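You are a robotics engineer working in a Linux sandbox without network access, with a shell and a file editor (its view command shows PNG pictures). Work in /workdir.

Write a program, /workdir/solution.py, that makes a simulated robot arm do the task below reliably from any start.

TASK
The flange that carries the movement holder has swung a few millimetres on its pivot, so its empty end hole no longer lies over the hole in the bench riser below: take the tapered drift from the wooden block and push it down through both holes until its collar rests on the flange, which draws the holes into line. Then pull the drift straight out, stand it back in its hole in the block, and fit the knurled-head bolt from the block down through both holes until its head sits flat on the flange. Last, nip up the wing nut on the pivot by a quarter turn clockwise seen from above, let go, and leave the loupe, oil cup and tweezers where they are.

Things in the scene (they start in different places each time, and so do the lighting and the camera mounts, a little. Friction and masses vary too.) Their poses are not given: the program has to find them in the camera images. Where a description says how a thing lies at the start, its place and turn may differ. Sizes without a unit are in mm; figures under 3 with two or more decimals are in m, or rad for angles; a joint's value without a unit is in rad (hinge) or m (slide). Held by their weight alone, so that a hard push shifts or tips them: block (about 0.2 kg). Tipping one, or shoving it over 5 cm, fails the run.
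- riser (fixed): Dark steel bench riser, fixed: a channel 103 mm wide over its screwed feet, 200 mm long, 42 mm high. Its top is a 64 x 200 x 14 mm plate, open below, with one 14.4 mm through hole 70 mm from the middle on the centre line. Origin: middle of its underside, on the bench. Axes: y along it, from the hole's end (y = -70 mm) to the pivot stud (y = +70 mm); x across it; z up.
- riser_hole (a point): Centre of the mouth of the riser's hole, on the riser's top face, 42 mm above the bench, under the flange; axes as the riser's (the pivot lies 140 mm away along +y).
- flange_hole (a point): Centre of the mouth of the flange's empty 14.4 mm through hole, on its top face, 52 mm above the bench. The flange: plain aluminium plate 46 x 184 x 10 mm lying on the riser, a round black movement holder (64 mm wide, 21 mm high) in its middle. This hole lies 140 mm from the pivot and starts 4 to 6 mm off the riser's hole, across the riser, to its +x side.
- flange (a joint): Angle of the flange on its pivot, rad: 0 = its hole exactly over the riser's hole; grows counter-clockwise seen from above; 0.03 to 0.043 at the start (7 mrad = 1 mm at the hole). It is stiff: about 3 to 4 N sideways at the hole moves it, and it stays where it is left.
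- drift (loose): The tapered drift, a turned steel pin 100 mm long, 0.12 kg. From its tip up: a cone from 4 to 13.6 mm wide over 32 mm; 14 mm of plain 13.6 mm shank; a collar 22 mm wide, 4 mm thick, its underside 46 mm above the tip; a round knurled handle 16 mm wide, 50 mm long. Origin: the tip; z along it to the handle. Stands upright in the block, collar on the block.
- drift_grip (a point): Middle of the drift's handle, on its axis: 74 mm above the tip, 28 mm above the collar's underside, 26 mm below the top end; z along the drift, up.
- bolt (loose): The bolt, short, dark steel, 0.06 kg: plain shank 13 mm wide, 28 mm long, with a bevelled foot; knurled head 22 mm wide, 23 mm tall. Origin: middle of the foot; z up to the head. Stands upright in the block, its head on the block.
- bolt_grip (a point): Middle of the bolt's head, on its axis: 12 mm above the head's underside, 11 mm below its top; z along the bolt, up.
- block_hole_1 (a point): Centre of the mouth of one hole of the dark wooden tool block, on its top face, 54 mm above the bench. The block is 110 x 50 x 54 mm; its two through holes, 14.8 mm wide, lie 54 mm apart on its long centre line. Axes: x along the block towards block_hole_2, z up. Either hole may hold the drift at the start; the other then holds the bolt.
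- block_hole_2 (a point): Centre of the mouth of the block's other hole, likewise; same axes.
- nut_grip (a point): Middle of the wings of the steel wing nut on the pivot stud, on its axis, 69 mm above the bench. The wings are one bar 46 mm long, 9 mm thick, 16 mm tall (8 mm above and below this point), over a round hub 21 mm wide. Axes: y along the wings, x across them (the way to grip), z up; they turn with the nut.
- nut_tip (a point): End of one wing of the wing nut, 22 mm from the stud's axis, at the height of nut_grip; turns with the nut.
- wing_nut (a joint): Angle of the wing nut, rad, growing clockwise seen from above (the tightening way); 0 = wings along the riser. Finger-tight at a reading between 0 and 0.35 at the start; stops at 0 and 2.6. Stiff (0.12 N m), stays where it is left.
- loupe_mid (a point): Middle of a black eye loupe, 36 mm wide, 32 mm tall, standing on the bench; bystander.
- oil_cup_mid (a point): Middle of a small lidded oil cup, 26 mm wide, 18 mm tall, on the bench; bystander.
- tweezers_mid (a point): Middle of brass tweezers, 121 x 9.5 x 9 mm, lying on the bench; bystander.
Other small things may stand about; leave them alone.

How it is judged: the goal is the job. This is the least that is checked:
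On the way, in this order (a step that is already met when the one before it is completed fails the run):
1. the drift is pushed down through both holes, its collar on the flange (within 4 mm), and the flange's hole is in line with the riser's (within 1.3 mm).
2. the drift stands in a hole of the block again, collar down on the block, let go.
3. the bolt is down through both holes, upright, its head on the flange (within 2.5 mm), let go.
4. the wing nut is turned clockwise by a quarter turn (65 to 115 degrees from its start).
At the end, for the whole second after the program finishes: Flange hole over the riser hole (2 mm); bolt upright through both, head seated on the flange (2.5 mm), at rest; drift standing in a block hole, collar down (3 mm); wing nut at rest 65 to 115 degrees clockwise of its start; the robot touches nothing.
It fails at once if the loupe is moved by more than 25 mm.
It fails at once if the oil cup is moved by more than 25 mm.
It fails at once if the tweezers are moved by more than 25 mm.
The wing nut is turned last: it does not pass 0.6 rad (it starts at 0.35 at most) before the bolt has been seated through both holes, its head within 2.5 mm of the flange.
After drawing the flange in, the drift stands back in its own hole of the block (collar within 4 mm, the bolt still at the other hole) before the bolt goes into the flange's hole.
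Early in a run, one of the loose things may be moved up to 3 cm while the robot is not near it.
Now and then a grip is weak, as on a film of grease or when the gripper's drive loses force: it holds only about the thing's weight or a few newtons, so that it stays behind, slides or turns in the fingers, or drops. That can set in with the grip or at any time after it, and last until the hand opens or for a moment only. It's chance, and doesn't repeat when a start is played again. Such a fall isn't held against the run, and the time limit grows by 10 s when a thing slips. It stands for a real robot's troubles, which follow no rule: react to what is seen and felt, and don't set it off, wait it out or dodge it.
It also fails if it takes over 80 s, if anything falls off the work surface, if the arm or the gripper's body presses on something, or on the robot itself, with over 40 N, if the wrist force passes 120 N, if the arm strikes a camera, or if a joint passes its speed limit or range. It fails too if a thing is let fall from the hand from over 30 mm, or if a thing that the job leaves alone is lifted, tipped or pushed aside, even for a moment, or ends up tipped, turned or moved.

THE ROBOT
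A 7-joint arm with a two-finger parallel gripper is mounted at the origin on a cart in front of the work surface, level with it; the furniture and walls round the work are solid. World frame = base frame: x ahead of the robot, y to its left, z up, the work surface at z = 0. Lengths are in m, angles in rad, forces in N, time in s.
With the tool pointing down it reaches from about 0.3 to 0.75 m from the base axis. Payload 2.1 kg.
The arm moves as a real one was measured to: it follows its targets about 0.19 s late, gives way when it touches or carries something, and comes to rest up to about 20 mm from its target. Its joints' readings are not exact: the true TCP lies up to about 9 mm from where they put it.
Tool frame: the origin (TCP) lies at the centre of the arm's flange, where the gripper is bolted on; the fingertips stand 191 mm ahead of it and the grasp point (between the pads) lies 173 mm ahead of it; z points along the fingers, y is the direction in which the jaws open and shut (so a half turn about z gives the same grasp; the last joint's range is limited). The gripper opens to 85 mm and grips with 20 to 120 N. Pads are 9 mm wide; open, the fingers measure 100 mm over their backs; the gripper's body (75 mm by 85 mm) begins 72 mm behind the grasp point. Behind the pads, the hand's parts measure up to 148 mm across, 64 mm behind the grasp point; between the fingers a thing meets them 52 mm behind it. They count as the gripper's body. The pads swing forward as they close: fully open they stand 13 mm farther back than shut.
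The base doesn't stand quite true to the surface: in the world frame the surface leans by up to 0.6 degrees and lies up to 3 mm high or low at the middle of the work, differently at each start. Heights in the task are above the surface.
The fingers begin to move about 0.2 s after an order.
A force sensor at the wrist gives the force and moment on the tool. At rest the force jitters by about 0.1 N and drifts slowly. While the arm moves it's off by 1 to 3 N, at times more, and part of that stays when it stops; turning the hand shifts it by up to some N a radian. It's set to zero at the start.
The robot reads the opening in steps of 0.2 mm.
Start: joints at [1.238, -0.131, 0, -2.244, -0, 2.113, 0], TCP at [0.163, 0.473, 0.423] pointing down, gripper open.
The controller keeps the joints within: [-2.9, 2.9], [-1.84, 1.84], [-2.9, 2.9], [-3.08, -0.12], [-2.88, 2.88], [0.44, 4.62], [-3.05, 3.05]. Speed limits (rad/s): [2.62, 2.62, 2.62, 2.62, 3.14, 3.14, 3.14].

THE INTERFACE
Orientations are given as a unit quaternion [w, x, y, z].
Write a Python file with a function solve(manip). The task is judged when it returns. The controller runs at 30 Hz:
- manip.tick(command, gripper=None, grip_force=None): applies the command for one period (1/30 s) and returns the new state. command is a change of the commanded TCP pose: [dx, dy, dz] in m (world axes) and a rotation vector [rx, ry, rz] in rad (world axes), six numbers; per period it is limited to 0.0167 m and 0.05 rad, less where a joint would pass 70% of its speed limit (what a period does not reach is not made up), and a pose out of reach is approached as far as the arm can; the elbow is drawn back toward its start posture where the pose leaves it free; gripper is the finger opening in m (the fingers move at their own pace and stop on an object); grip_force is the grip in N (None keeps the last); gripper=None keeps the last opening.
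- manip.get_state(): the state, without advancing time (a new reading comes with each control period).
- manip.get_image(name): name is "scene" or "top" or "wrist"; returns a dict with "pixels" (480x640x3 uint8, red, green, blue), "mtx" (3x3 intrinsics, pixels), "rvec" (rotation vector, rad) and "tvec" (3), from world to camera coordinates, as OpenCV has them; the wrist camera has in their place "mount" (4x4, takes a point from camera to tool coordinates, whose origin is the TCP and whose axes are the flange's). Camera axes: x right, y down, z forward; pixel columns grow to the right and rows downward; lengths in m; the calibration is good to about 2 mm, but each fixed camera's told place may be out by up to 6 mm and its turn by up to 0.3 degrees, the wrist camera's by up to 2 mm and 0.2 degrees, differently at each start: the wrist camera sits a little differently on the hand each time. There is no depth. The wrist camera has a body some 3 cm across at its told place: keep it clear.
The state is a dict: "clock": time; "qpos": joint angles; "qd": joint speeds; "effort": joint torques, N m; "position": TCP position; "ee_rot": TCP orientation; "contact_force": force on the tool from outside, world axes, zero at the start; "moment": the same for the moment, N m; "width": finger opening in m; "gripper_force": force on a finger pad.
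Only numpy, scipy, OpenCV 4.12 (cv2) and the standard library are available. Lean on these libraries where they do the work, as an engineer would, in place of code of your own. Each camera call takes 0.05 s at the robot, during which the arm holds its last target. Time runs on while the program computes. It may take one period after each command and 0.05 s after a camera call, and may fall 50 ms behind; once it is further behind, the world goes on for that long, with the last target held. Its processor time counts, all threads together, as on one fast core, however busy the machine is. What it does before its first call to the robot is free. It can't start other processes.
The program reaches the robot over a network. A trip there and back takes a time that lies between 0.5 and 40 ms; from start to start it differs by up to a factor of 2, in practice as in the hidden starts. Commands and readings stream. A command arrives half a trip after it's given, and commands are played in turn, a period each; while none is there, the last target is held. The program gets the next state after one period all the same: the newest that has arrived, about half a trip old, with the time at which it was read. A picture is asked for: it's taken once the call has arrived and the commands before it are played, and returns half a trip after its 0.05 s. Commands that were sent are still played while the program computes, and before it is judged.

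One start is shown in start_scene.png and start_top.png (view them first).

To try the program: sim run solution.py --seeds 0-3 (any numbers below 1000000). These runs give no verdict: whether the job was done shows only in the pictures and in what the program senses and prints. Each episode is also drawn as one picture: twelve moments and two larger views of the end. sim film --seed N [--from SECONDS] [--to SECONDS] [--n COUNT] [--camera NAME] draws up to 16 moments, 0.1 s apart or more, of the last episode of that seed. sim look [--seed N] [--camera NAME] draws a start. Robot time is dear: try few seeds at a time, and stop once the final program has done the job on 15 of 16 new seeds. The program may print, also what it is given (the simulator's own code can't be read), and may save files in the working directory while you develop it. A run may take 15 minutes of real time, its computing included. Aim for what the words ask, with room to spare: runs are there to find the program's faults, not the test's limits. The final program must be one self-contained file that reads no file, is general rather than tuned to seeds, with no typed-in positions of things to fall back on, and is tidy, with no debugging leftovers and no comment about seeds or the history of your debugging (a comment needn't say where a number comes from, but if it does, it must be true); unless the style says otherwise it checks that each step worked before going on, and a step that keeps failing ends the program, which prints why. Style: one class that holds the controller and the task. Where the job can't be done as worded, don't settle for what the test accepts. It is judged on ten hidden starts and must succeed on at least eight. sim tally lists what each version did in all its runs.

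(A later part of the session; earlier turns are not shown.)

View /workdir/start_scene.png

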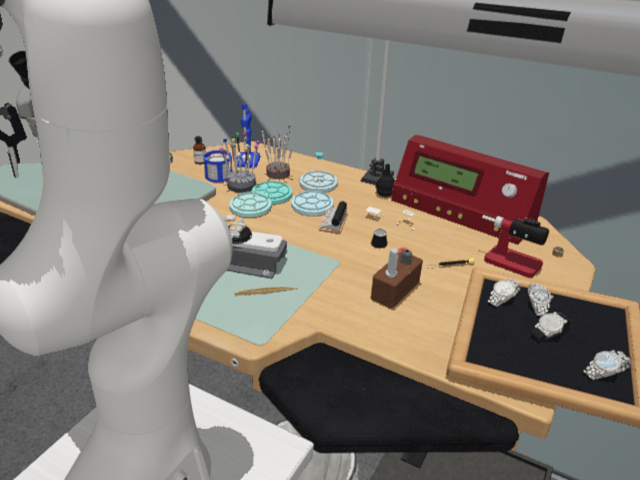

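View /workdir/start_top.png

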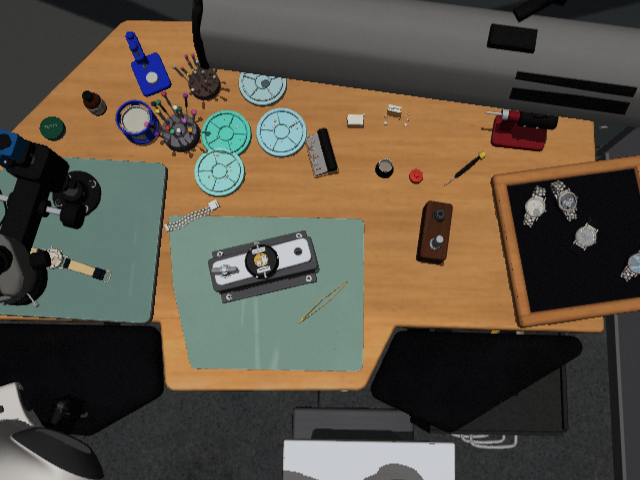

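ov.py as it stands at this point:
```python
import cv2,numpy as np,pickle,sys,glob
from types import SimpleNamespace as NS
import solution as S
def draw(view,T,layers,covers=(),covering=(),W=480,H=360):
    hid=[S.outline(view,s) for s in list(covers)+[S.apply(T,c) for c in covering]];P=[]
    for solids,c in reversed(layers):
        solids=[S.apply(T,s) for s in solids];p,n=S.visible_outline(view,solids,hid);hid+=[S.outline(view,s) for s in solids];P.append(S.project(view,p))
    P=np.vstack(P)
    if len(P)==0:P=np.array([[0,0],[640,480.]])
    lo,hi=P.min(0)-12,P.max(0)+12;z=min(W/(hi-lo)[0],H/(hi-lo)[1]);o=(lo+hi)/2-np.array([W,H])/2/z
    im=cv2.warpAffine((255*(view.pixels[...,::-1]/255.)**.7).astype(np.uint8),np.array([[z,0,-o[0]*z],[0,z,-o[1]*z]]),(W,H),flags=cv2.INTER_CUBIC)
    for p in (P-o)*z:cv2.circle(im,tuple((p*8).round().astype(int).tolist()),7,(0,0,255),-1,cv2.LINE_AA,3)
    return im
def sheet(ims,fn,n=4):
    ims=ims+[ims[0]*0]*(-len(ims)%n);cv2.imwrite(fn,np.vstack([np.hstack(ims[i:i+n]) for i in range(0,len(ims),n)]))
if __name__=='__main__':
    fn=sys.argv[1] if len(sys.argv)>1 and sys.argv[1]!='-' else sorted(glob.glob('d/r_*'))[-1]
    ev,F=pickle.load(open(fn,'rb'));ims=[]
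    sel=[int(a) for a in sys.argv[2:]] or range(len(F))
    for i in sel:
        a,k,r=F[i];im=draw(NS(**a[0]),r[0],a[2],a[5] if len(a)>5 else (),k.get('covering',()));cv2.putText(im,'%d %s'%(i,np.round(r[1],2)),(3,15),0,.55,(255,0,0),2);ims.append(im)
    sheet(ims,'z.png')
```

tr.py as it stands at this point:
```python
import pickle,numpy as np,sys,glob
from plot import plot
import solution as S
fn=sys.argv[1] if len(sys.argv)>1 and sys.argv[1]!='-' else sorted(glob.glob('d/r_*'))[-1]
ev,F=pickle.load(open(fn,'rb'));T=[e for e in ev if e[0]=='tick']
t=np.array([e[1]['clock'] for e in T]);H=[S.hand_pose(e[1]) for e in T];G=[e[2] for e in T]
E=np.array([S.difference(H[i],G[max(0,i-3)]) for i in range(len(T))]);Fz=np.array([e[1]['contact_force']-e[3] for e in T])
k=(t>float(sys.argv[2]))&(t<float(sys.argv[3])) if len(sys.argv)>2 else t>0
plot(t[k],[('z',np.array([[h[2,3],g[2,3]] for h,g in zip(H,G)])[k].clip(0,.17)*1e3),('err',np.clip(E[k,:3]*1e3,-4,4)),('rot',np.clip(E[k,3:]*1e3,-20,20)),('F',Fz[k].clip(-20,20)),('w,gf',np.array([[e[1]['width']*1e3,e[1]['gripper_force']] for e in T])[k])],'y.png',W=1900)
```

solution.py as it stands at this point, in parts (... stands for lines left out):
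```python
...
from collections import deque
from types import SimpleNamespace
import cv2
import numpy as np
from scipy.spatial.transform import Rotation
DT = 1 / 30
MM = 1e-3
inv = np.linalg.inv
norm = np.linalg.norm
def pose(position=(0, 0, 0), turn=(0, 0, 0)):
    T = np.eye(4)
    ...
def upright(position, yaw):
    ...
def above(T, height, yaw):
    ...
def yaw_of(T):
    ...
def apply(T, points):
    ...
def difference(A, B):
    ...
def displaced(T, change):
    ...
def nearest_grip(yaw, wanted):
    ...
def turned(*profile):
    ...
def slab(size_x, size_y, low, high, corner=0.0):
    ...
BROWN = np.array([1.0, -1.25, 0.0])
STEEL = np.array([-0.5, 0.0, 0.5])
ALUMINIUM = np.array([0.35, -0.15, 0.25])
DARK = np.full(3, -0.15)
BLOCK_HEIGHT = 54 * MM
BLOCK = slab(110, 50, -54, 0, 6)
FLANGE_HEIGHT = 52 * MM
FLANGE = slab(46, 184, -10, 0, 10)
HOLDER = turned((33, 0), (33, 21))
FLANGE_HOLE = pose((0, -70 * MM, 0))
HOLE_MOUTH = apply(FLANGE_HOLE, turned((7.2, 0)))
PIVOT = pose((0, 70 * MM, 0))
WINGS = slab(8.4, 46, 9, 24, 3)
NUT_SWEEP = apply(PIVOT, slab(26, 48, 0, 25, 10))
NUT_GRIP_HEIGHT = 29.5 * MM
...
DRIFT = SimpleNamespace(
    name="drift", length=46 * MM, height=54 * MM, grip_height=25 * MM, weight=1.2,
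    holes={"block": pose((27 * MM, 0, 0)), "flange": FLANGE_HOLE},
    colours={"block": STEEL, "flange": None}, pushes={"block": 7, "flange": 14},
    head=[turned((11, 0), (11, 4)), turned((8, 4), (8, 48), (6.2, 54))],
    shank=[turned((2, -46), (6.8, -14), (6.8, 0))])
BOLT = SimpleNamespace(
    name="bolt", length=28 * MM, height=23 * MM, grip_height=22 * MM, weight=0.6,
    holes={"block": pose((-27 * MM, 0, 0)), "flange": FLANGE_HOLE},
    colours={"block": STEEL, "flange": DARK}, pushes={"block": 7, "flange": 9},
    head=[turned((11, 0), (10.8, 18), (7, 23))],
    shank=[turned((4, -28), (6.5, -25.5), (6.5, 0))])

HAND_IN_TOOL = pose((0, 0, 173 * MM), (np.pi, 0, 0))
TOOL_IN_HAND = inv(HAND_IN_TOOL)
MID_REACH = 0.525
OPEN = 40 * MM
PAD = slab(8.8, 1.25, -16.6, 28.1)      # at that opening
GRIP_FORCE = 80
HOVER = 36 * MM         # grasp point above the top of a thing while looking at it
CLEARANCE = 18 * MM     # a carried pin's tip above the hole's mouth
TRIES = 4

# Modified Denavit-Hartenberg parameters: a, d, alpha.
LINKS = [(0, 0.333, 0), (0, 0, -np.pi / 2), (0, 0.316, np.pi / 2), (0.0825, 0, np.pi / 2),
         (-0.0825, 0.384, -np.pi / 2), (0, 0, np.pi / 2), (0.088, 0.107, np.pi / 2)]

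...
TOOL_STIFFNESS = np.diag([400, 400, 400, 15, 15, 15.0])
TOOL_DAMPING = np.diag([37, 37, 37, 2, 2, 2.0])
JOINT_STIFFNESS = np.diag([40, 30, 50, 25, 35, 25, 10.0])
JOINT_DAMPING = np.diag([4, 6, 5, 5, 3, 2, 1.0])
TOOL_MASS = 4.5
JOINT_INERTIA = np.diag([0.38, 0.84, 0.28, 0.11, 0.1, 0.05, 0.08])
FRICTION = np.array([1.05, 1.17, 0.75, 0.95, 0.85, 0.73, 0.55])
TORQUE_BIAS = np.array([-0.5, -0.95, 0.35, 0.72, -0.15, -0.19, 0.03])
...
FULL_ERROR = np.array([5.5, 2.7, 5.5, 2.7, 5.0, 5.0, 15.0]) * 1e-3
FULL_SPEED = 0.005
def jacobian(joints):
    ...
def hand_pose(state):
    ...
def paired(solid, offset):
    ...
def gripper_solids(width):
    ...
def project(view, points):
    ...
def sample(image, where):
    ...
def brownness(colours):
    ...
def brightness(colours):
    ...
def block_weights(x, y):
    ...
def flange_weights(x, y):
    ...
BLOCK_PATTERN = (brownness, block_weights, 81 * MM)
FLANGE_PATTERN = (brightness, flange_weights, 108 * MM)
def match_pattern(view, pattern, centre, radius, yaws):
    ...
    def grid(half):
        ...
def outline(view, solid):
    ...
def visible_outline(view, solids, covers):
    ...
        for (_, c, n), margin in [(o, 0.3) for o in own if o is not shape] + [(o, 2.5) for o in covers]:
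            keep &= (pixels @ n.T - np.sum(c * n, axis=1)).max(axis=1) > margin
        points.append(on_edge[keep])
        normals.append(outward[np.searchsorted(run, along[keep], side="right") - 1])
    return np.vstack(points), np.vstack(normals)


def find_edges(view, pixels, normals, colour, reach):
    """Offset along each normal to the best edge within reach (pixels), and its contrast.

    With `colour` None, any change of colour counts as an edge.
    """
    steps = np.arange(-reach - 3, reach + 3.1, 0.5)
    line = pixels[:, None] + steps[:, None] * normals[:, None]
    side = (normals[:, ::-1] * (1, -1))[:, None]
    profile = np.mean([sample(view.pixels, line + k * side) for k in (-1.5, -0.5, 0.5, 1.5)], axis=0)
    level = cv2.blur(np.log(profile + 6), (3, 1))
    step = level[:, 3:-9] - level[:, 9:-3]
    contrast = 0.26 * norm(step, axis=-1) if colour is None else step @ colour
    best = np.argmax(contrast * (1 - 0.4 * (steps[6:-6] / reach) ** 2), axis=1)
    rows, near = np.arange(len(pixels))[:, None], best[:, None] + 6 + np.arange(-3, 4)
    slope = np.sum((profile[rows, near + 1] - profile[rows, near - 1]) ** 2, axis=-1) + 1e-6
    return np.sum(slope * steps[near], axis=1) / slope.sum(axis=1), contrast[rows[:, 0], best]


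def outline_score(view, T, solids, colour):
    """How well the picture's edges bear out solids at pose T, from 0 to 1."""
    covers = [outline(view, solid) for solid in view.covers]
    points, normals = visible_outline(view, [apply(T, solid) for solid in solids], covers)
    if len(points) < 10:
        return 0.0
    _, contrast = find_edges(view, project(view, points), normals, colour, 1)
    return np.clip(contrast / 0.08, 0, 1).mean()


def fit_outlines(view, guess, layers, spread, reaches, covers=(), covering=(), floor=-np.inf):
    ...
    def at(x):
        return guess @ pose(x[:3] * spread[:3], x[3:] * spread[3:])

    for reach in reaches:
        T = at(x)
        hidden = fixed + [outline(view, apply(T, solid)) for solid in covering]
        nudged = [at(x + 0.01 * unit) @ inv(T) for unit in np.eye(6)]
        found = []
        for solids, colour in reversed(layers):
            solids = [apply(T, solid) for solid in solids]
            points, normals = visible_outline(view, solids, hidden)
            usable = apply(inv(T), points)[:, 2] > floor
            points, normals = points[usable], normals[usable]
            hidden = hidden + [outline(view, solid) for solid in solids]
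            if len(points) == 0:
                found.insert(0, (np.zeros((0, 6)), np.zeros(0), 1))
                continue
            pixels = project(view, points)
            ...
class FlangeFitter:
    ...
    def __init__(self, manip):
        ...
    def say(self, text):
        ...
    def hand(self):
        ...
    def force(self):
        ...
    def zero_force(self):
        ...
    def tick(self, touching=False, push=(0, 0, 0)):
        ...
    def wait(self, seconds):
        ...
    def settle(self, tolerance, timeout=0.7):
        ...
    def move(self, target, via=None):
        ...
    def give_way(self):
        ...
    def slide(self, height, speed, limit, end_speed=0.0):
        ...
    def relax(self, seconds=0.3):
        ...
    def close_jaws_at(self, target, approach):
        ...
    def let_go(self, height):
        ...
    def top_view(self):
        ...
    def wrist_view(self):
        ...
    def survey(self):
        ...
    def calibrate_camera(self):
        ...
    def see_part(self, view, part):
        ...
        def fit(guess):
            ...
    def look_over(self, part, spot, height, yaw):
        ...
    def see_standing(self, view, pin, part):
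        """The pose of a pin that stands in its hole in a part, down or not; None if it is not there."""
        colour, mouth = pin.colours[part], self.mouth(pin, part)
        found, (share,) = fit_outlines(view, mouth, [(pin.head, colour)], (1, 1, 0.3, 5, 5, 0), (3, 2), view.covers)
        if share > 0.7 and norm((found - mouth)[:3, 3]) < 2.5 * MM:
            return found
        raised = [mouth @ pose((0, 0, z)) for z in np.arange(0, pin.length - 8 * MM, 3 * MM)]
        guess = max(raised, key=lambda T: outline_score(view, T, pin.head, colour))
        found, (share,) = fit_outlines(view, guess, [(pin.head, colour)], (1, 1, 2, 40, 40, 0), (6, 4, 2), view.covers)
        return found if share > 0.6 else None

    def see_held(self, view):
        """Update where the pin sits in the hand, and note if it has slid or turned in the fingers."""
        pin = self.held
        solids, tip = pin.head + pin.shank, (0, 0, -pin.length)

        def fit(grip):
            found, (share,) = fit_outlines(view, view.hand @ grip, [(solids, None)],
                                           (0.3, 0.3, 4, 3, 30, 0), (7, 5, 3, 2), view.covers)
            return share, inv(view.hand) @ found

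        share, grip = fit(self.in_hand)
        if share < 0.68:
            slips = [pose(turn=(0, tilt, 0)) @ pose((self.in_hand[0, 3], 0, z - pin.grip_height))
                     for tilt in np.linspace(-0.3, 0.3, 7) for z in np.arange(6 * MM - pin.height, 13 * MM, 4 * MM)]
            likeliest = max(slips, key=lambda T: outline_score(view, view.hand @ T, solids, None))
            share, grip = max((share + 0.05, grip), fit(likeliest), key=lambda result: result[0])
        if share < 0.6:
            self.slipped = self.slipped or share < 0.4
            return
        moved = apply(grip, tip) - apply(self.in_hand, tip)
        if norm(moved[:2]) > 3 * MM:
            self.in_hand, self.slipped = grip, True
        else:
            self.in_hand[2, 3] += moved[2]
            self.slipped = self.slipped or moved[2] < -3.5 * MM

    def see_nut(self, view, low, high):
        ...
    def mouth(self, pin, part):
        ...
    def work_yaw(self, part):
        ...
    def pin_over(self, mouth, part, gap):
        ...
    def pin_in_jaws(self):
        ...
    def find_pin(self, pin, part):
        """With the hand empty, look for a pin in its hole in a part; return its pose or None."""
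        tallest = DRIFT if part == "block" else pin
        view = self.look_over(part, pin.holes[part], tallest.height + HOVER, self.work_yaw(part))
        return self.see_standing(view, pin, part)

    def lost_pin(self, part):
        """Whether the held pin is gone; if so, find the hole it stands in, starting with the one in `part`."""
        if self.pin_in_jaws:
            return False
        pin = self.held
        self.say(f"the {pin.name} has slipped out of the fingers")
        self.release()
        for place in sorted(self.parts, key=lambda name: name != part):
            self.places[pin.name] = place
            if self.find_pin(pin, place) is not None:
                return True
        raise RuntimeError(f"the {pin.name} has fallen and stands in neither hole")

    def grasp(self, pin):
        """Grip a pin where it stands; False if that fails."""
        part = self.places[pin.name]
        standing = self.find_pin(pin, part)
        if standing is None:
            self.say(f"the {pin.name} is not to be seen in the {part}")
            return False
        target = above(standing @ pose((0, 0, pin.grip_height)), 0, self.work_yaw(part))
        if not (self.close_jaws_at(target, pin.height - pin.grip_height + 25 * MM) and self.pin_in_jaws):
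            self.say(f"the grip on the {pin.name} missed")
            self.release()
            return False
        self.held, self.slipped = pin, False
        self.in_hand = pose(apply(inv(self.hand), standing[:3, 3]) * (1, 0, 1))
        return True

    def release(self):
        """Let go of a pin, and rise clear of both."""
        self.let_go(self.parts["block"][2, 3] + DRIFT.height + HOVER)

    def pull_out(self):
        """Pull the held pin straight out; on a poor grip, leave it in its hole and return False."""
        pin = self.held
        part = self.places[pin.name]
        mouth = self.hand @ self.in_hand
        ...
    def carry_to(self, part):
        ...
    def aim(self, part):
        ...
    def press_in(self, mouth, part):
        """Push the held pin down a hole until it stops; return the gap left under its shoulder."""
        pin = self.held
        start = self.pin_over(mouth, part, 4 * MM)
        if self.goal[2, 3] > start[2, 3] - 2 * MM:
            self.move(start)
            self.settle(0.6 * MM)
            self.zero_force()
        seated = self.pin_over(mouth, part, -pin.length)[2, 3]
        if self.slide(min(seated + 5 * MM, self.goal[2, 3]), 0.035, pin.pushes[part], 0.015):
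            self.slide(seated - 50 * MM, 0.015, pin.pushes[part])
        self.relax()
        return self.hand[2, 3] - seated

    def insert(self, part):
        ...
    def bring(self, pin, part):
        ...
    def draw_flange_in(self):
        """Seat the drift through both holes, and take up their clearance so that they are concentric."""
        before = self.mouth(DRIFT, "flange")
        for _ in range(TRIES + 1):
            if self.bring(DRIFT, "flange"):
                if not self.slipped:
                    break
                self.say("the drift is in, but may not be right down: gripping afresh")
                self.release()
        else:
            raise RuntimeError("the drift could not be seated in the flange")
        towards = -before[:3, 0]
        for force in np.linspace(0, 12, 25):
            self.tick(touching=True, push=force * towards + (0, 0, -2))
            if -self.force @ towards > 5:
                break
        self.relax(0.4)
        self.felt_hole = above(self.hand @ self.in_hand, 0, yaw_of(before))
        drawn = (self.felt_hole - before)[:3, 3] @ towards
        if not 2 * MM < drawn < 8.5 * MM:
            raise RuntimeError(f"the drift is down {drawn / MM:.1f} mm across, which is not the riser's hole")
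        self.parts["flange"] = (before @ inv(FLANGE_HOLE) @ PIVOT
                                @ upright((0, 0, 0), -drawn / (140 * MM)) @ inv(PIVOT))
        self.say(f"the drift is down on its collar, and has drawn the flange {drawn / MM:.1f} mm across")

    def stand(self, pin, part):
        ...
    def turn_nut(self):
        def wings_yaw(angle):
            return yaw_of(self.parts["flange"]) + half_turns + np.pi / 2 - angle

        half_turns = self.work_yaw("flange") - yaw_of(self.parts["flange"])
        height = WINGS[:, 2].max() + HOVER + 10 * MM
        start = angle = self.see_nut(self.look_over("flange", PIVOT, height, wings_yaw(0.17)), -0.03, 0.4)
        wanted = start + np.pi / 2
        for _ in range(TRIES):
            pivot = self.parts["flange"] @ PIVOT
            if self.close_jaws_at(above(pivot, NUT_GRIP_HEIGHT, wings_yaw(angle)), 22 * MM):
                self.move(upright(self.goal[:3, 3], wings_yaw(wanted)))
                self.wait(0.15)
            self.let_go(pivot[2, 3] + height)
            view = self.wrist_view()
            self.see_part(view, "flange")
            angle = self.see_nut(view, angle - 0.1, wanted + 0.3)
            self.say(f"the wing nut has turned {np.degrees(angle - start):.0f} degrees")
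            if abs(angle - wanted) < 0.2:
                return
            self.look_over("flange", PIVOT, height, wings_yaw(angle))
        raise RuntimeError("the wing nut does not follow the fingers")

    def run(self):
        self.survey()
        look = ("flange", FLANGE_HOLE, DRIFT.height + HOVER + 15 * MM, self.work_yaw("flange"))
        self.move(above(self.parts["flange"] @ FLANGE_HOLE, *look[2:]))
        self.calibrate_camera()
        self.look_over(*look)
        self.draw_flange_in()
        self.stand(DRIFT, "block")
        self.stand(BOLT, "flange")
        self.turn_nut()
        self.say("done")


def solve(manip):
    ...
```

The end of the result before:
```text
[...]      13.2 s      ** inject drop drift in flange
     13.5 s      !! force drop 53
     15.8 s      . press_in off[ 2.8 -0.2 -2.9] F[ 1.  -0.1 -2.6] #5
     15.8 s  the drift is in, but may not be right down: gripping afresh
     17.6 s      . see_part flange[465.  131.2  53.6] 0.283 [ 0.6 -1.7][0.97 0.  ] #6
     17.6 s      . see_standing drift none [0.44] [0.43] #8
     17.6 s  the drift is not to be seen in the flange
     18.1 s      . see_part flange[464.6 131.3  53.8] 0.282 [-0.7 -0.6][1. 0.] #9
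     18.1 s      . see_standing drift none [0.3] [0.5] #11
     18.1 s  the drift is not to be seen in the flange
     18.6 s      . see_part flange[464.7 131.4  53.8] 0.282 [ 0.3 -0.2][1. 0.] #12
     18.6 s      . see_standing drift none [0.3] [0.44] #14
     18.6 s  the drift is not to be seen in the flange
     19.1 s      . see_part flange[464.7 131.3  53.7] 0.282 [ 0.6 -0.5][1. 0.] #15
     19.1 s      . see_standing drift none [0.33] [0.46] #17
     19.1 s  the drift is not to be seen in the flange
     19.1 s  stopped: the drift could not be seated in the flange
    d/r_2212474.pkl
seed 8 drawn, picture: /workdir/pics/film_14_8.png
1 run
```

```bash
cd /workdir; python3 ov.py - 5 6 7 8; python3 tr.py - 11.5 17.5; python3 -c "
import pickle,numpy as np,solution as S
np.set_printoptions(precision=3,suppress=True)
ev,F=pickle.load(open('d/r_2212474.pkl','rb'))
for i in (8,11):print(S.inv(F[6][2][0]@S.FLANGE_HOLE)@F[i][2][0])
"
```

View /workdir/z.png

View /workdir/y.png

```text
[[ 0.998  0.001  0.063  0.001]
 [ 0.001  1.    -0.027 -0.   ]
 [-0.063  0.027  0.998  0.015]
 [ 0.     0.     0.     1.   ]]
[[ 0.998  0.002  0.063  0.001]
 [-0.     0.999 -0.032 -0.   ]
 [-0.063  0.032  0.997  0.015]
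 [ 0.     0.     0.     1.   ]]
```

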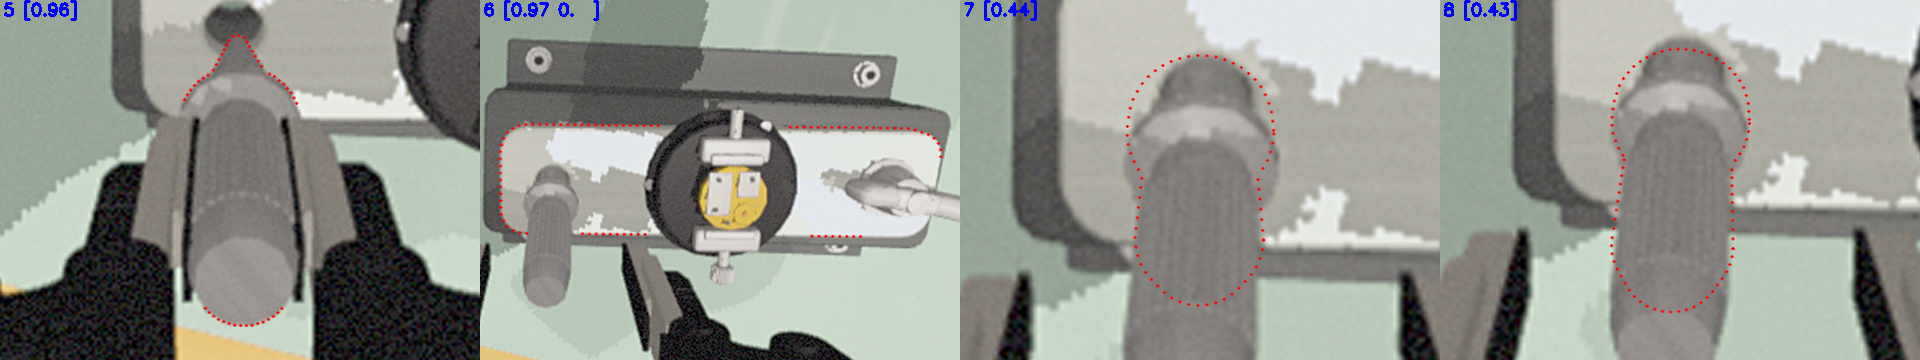

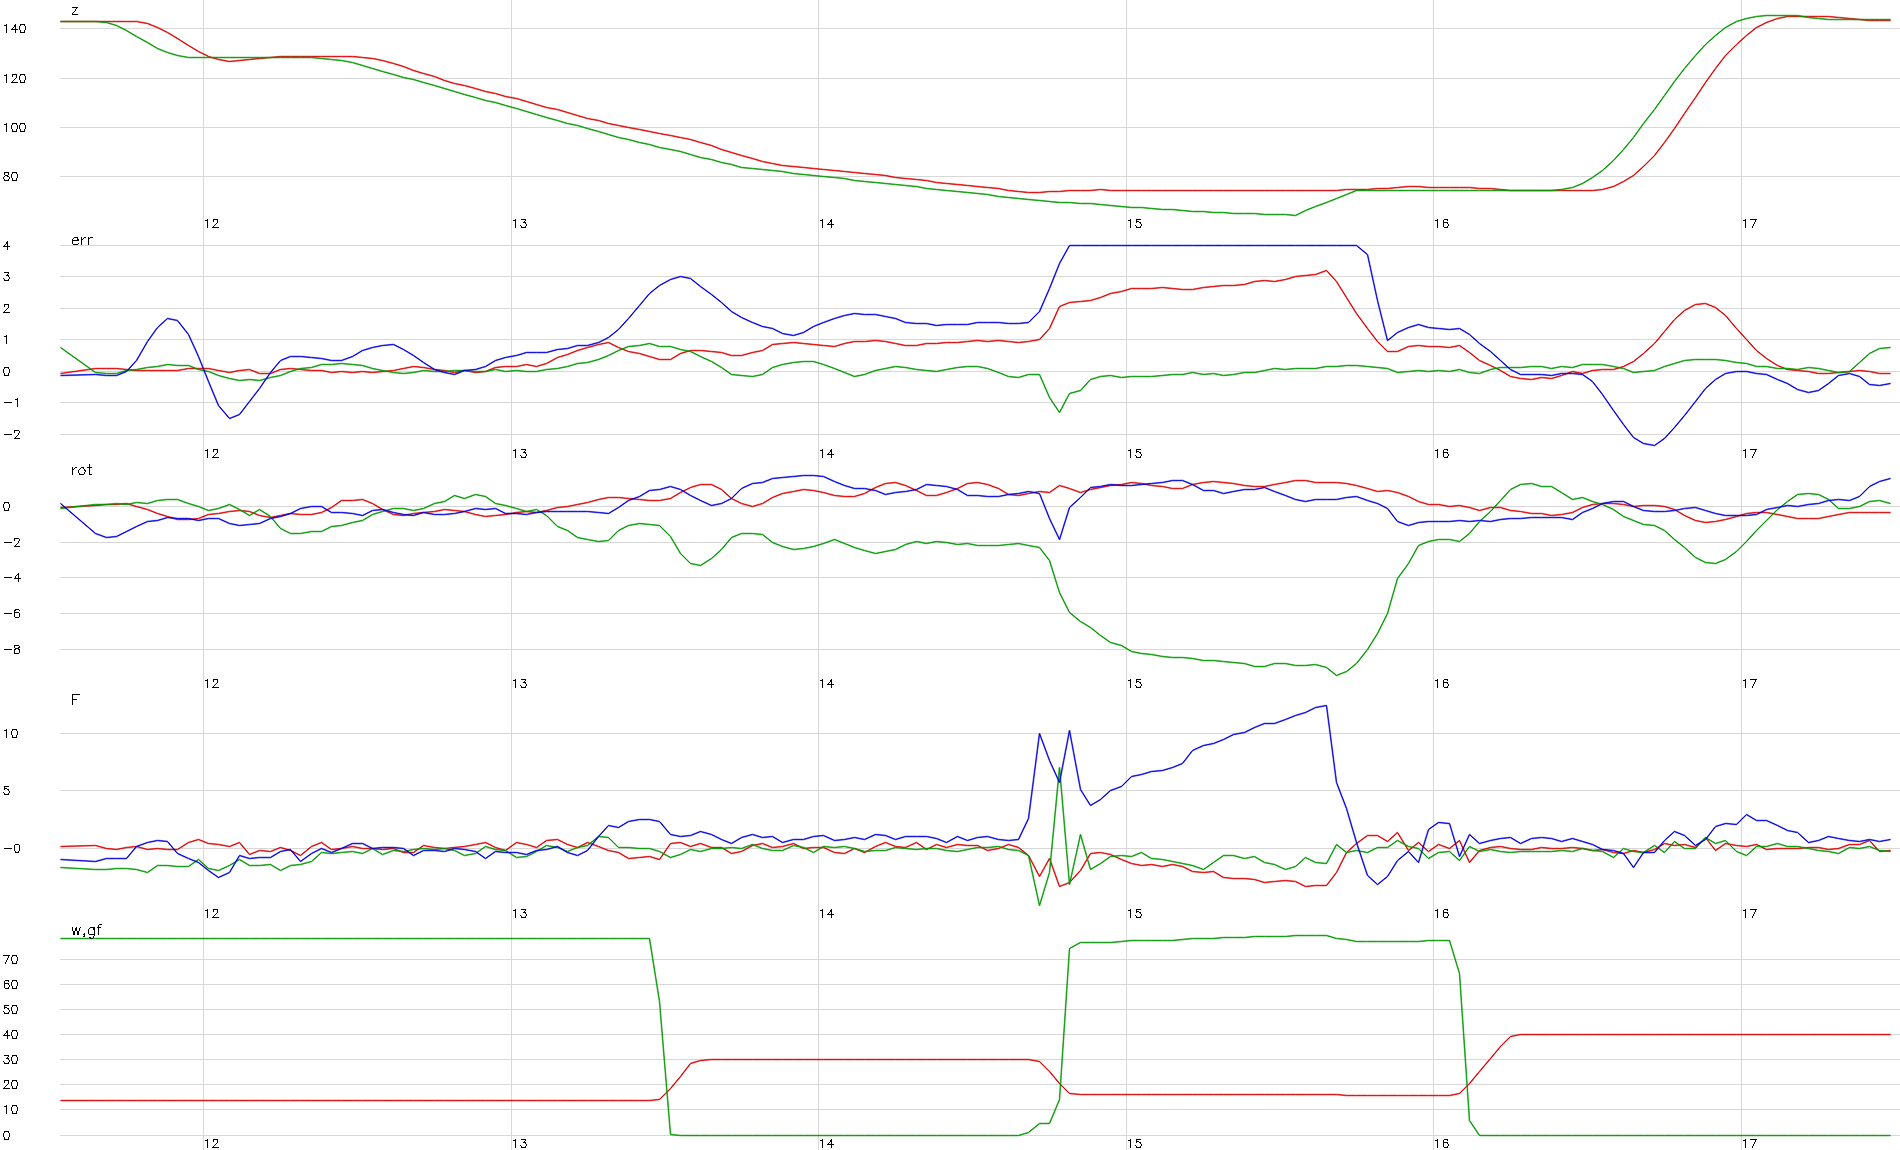

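```bash
cd /workdir; python3 - <<'E'
s=open('solution.py').read()
def sub(a,b):
    global s
    assert a in s,a
    s=s.replace(a,b)
sub('''        raised = [mouth @ pose((0, 0, z)) for z in np.arange(0, pin.length - 8 * MM, 3 * MM)]
        guess = max(raised, key=lambda T: outline_score(view, T, pin.head, colour))
        found, (share,) = fit_outlines(view, guess, [(pin.head, colour)], (1, 1, 2, 40, 40, 0), (6, 4, 2), view.covers)
        return found if share > 0.6 else None
''','''        wedged = [mouth @ pose(turn=(0, tilt, 0)) @ pose((0, 0, z))
                  for z in np.arange(0, pin.length - 8 * MM, 3 * MM)
                  for tilt in np.arange(-0.1, 0.36, 0.05) if abs(tilt) < 0.06 + z / (60 * MM)]
        wedged.sort(key=lambda T: -outline_score(view, T, pin.head, colour))
        found, (share,) = max((fit_outlines(view, guess, [(pin.head, colour)], (1, 1, 2, 40, 30, 0), (8, 5, 3, 2),
                                            view.covers) for guess in wedged[:4]), key=lambda result: result[1])
        return found if share > 0.6 else None
''')
sub('''        tallest = DRIFT if part == "block" else pin
        view = self.look_over(part, pin.holes[part], tallest.height + HOVER, self.work_yaw(part))
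''','''        view = self.look_over(part, pin.holes[part], HOVER[part], self.work_yaw(part))
''')
sub("HOVER = 36 * MM         # grasp point above the top of a thing while looking at it\n",'''HOVER = {"block": 90 * MM, "flange": 112 * MM}      # grasp point above a part, clear of any pin in it
NUT_HOVER = 70 * MM
''')
sub("CLEARANCE = 18 * MM     #","CLEARANCE = 18 * MM                                 #")
sub('''    def release(self):
        """Let go of a pin, and rise clear of both."""
        self.let_go(self.parts["block"][2, 3] + DRIFT.height + HOVER)
''','''    def release(self, part):
        """Let go of a pin over a part, and rise clear of it."""
        self.let_go(self.parts[part][2, 3] + HOVER[part])
''')
sub('''                self.say("the drift is in, but may not be right down: gripping afresh")
                self.release()''','''                self.say("the drift is in, but may not be right down: gripping afresh")
                self.release("flange")''')
s=s.replace("self.release()","self.release(part)")
sub("        height = WINGS[:, 2].max() + HOVER + 10 * MM\n","")
sub('PIVOT, height, wings_yaw','PIVOT, NUT_HOVER, wings_yaw');sub("pivot[2, 3] + height","pivot[2, 3] + NUT_HOVER")
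sub('''        look = ("flange", FLANGE_HOLE, DRIFT.height + HOVER + 15 * MM, self.work_yaw("flange"))
        self.move(above(self.parts["flange"] @ FLANGE_HOLE, *look[2:]))
        self.calibrate_camera()
        self.look_over(*look)
''','''        self.move(above(self.mouth(DRIFT, "flange"), HOVER["flange"], self.work_yaw("flange")))
        self.calibrate_camera()
        self.look_over("flange", FLANGE_HOLE, HOVER["flange"], self.work_yaw("flange"))
''')
sub('''        self.in_hand = pose(apply(inv(self.hand), standing[:3, 3]) * (1, 0, 1))
''','''        # The pads centre the pin between them; only a clear lean along them is believed.
        grip = inv(self.hand) @ standing
        lean = grip[0, 2] if abs(grip[0, 2]) > 0.06 else 0.0
        self.in_hand = pose(grip[:3, 3] * (1, 0, 1), (0, lean, 0))
''')
sub('''        start = self.pin_over(mouth, part, 4 * MM)
        if self.goal[2, 3] > start[2, 3] - 2 * MM:
            self.move(start)
            self.settle(0.6 * MM)
''','''        tip = apply(self.goal @ self.in_hand, (0, 0, -pin.length))[2] - mouth[2, 3]
        self.move(self.pin_over(mouth, part, min(tip, 4 * MM)))
        if tip > 2 * MM:
            self.settle(0.6 * MM)
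''')
open('solution.py','w').write(s)
E
cat > t7.py <<'E'
import pickle,numpy as np,solution as S,ov,time
from types import SimpleNamespace as NS
np.set_printoptions(precision=3,suppress=True)
ev,F=pickle.load(open('d/r_2212474.pkl','rb'));f=S.FlangeFitter.__new__(S.FlangeFitter);ims=[]
for i in (6,9,12,15):
    f.parts={'flange':F[i][2][0]};v=NS(**F[i][0][0]);t=time.time();T=f.see_standing(v,S.DRIFT,'flange');print(time.time()-t,None if T is None else (S.inv(f.mouth(S.DRIFT,'flange'))@T)[:3,2:].T.ravel())
    if T is not None:ims.append(ov.draw(v,T,[(S.DRIFT.head,0)],v.covers))
ov.sheet(ims,'z.png')
E
python3 t7.py && cat solution.py wrap.txt inj.txt > dev.py && sim run dev.py --seeds 8
```

```text
0.2872586250305176 [ 0.238 -0.035  0.971  0.003 -0.001  0.016]
0.2477872371673584 [ 0.23  -0.037  0.973  0.004 -0.001  0.016]
0.23526525497436523 [ 0.229 -0.037  0.973  0.004 -0.001  0.016]
0.15640997886657715 [ 0.242 -0.037  0.97   0.004 -0.001  0.015]
seed 8: ran (21.37 s, 0.57 s of it while the program computed)
  peaks (forces smoothed over 0.04 s; joint_speed as a share of its limit): {'wrist_N': 11.71, 'joint_speed': 0.19}
  printed:
      2.9 s      . calibrate_camera [ 1.3  0.  -1.1][1.] #0
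      3.3 s      . see_part flange[466.3 131.6  53.9] 0.292 [-2.1 -0.6][0.95 0.93] #1
      5.1 s      . see_part block[ 517.5 -123.6   55.6] 0.000 [ 2.8 11.2][0.98 0.89 0.79] #2
      5.1 s      . see_standing drift[ 0.8 -0.  -0.2][1.] #3
      9.4 s      . see_held drift False dtip[0.3 0.1 0. ] grip[ -0.1  -0.  -25.1][1.] w13.7 f78 #4
     11.5 s      . see_held drift False dtip[0.1 0.1 0. ] grip[ -0.1  -0.  -24.5][0.96] w13.7 f78 #5
     13.1 s      ** inject drop drift in flange
     13.4 s      !! force drop 53
     15.7 s      . press_in off[ 2.7 -0.1 -2.9] F[ 1.   0.4 -2.9] #5
     15.7 s  the drift is in, but may not be right down: gripping afresh
     17.8 s      . see_part flange[465.1 130.9  53.7] 0.282 [-0.4 -0.7][1. 0.] #6
     17.8 s      . see_standing drift none [0.44] [0.51] [0.47] [0.49] [0.49] #11
     17.8 s  the drift is not to be seen in the flange
     18.6 s      . see_part flange[465.  130.8  53.9] 0.281 [-0.4 -0.3][1. 0.] #12
     18.6 s      . see_standing drift none [0.42] [0.51] [0.54] [0.6] [0.51] #17
     18.6 s  the drift is not to be seen in the flange
     19.3 s      . see_part flange[464.9 130.8  53.9] 0.281 [-0.4  0.5][1. 0.] #18
     19.3 s      . see_standing drift none [0.47] [0.52] [0.51] [0.49] [0.4] #23
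     19.3 s  the drift is not to be seen in the flange
     19.9 s      . see_part flange[464.8 130.8  54. ] 0.280 [-0.6  1. ][1. 0.] #24
     19.9 s      . see_standing drift none [0.31] [0.56] [0.49] [0.44] [0.51] #29
     19.9 s  the drift is not to be seen in the flange
     19.9 s  stopped: the drift could not be seated in the flange
    d/r_2213822.pkl
seed 8 drawn, picture: /workdir/pics/film_15_8.png
1 run
```

```bash
cd /workdir; python3 ov.py - 6 8 9 10 15 16 17 27; python3 -c "
import pickle,numpy as np,solution as S
np.set_printoptions(precision=3,suppress=True)
ev,F=pickle.load(open('d/r_2213822.pkl','rb'))
for i in (8,9,10,11,14,15,16,17):print([(S.inv(F[6][2][0]@S.FLANGE_HOLE)@T)[:3,2:].T.ravel() for T in (F[i][0][1],F[i][2][0])])
"
```

View /workdir/z.png

```text
[array([0.1  , 0.   , 0.995, 0.001, 0.   , 0.012]), array([ 0.121, -0.032,  0.992,  0.002, -0.   ,  0.013])]
[array([-0.1  ,  0.   ,  0.995, -0.003,  0.   ,  0.03 ]), array([ 0.029, -0.038,  0.999, -0.002, -0.   ,  0.028])]
[array([ 0.05 , -0.   ,  0.999,  0.001,  0.   ,  0.018]), array([ 0.07 , -0.034,  0.997,  0.001, -0.   ,  0.018])]
[array([-0.05 , -0.   ,  0.999, -0.001, -0.   ,  0.018]), array([ 0.043, -0.036,  0.998,  0.001, -0.   ,  0.019])]
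[array([ 0.1  ,  0.   ,  0.995,  0.001, -0.   ,  0.012]), array([ 0.134, -0.033,  0.99 ,  0.002, -0.   ,  0.013])]
[array([ 0.05 ,  0.   ,  0.999,  0.001, -0.   ,  0.018]), array([ 0.11 , -0.035,  0.993,  0.002, -0.   ,  0.017])]
[array([ 0.1  ,  0.   ,  0.995,  0.001, -0.   ,  0.015]), array([ 0.166, -0.037,  0.985,  0.003, -0.   ,  0.016])]
[array([ 0.05 ,  0.   ,  0.999,  0.001, -0.   ,  0.015]), array([ 0.066, -0.031,  0.997,  0.001, -0.   ,  0.015])]
```

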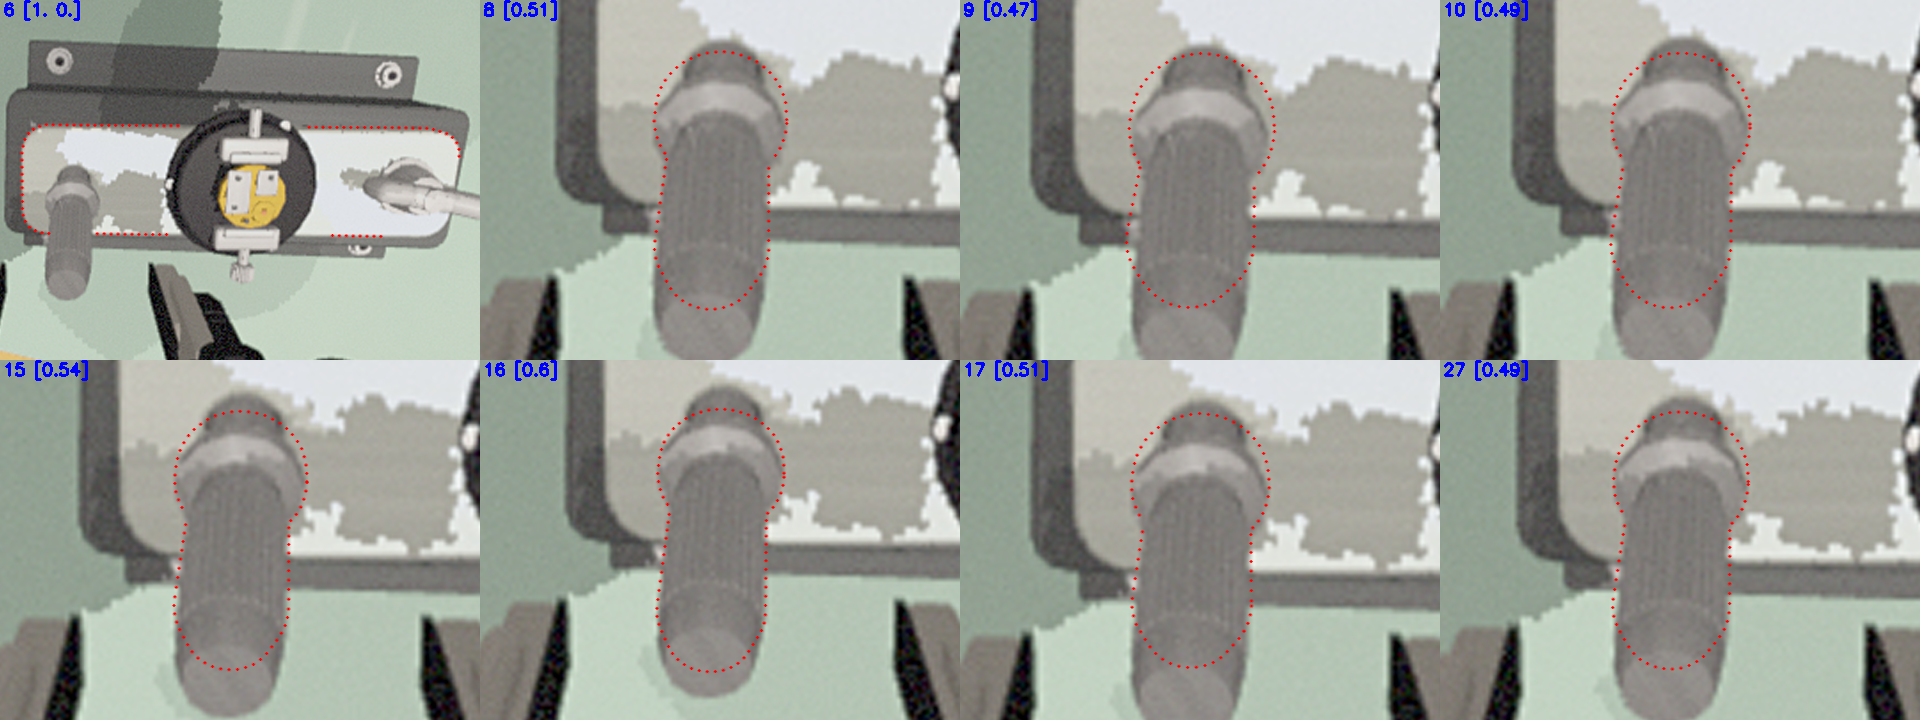

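```bash
cd /workdir; python3 - <<'E'
s=open('solution.py').read()
i=s.index("        wedged = [mouth @");j=s.index("    def see_held(")
s=s[:i]+'''        # It may be wedged part of the way down, and leaning. Its lean across the picture is plain to see.
        found, _ = fit_outlines(view, mouth, [(pin.head, colour)], (1, 1, 2, 80, 0, 0), (8, 5, 3), view.covers)
        across = -(inv(mouth) @ found)[1, 2]
        wedged = [(mouth @ pose(turn=(across, tilt, 0)) @ pose((0, 0, z * MM)),
                   pin.head + [turned((6.7, -z), (6.7, 0))])
                  for z in np.arange(0, pin.length / MM - 8, 2.5)
                  for tilt in np.arange(-0.09, 0.36, 0.03) if abs(tilt) < 0.065 + z / 60]
        wedged.sort(key=lambda guess: -outline_score(view, *guess, colour, reach=2))
        found, (share,) = max((fit_outlines(view, T, [(solids, colour)], (1, 1, 2, 40, 30, 0), (5, 3, 2), view.covers)
                               for T, solids in wedged[:4]), key=lambda result: result[1])
        return found if share > 0.6 else None

'''+s[j:]
s=s.replace("def outline_score(view, T, solids, colour):","def outline_score(view, T, solids, colour, reach=1):").replace("normals, colour, 1)","normals, colour, reach)")
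open('solution.py','w').write(s)
E
cat > t7.py <<'E'
import pickle,numpy as np,solution as S,ov,time
from types import SimpleNamespace as NS
np.set_printoptions(precision=3,suppress=True);ims=[]
_f=S.fit_outlines
def ff(*a,**k):
    r=_f(*a,**k);print(round(r[1][0],2),end=' ');return r
S.fit_outlines=ff
for fn,ids in (('d/r_2212474.pkl',(6,9,12,15)),('d/r_2213822.pkl',(6,12,18,24))):
  ev,F=pickle.load(open(fn,'rb'));f=S.FlangeFitter.__new__(S.FlangeFitter)
  for i in ids:
    f.parts={'flange':F[i][2][0]};v=NS(**F[i][0][0]);t=time.time();T=f.see_standing(v,S.DRIFT,'flange');print('%.2fs'%(time.time()-t),None if T is None else (S.inv(f.mouth(S.DRIFT,'flange'))@T)[:3,2:].T.ravel())
    if T is not None:ims.append(ov.draw(v,T,[(S.DRIFT.head,0)],v.covers))
ov.sheet(ims,'z.png')
# empty holes and the wrong pin must not be accepted
import glob
for fn in sorted(glob.glob('d/r_*'))[5:]:
  ev,F=pickle.load(open(fn,'rb'));f.parts={'flange':F[1][2][0]};v=NS(**F[1][0][0])
  print(f.see_standing(v,S.DRIFT,'flange') is None,f.see_standing(v,S.BOLT,'flange') is None)
E
python3 t7.py
```

View /workdir/z.png

```text
0.44 0.36 0.9 0.89 0.93 0.73 0.39s [ 0.249 -0.036  0.968  0.003 -0.001  0.016]
0.3 0.35 0.84 0.87 0.98 0.92 0.59s [ 0.247 -0.038  0.968  0.003 -0.     0.016]
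0.3 0.35 0.84 0.92 0.93 0.92 0.48s [ 0.249 -0.039  0.968  0.003 -0.001  0.016]
0.33 0.38 0.92 0.93 0.86 0.96 0.55s [ 0.248 -0.038  0.968  0.003 -0.001  0.016]
0.44 0.38 0.95 0.86 0.89 0.67 0.52s [ 0.259 -0.04   0.965  0.003 -0.001  0.015]
0.42 0.41 0.86 0.93 0.85 0.76 0.53s [ 0.226 -0.04   0.973  0.003 -0.001  0.018]
0.47 0.41 0.86 0.89 0.98 0.75 0.55s [ 0.259 -0.041  0.965  0.003 -0.001  0.015]
0.31 0.41 0.97 0.83 0.81 0.74 0.53s [ 0.255 -0.042  0.966  0.003 -0.001  0.016]
0.23 0.22 0.39 0.41 0.4 0.4 0.31 0.36 0.38 0.42 0.38 0.32 True True
0.22 0.13 0.42 0.44 0.44 0.42 0.27 0.25 0.27 0.32 0.32 0.27 True True
0.15 0.16 0.28 0.3 0.31 0.29 0.16 0.19 0.27 0.27 0.27 0.26 True True
0.27 0.16 0.35 0.37 0.35 0.37 0.21 0.18 0.37 0.37 0.36 0.37 True True
0.21 0.3 0.4 0.42 0.42 0.39 0.29 0.24 0.39 0.38 0.32 0.34 True True
0.22 0.36 0.37 0.35 0.42 0.4 0.33 0.2 0.39 0.34 0.35 0.38 True True
```

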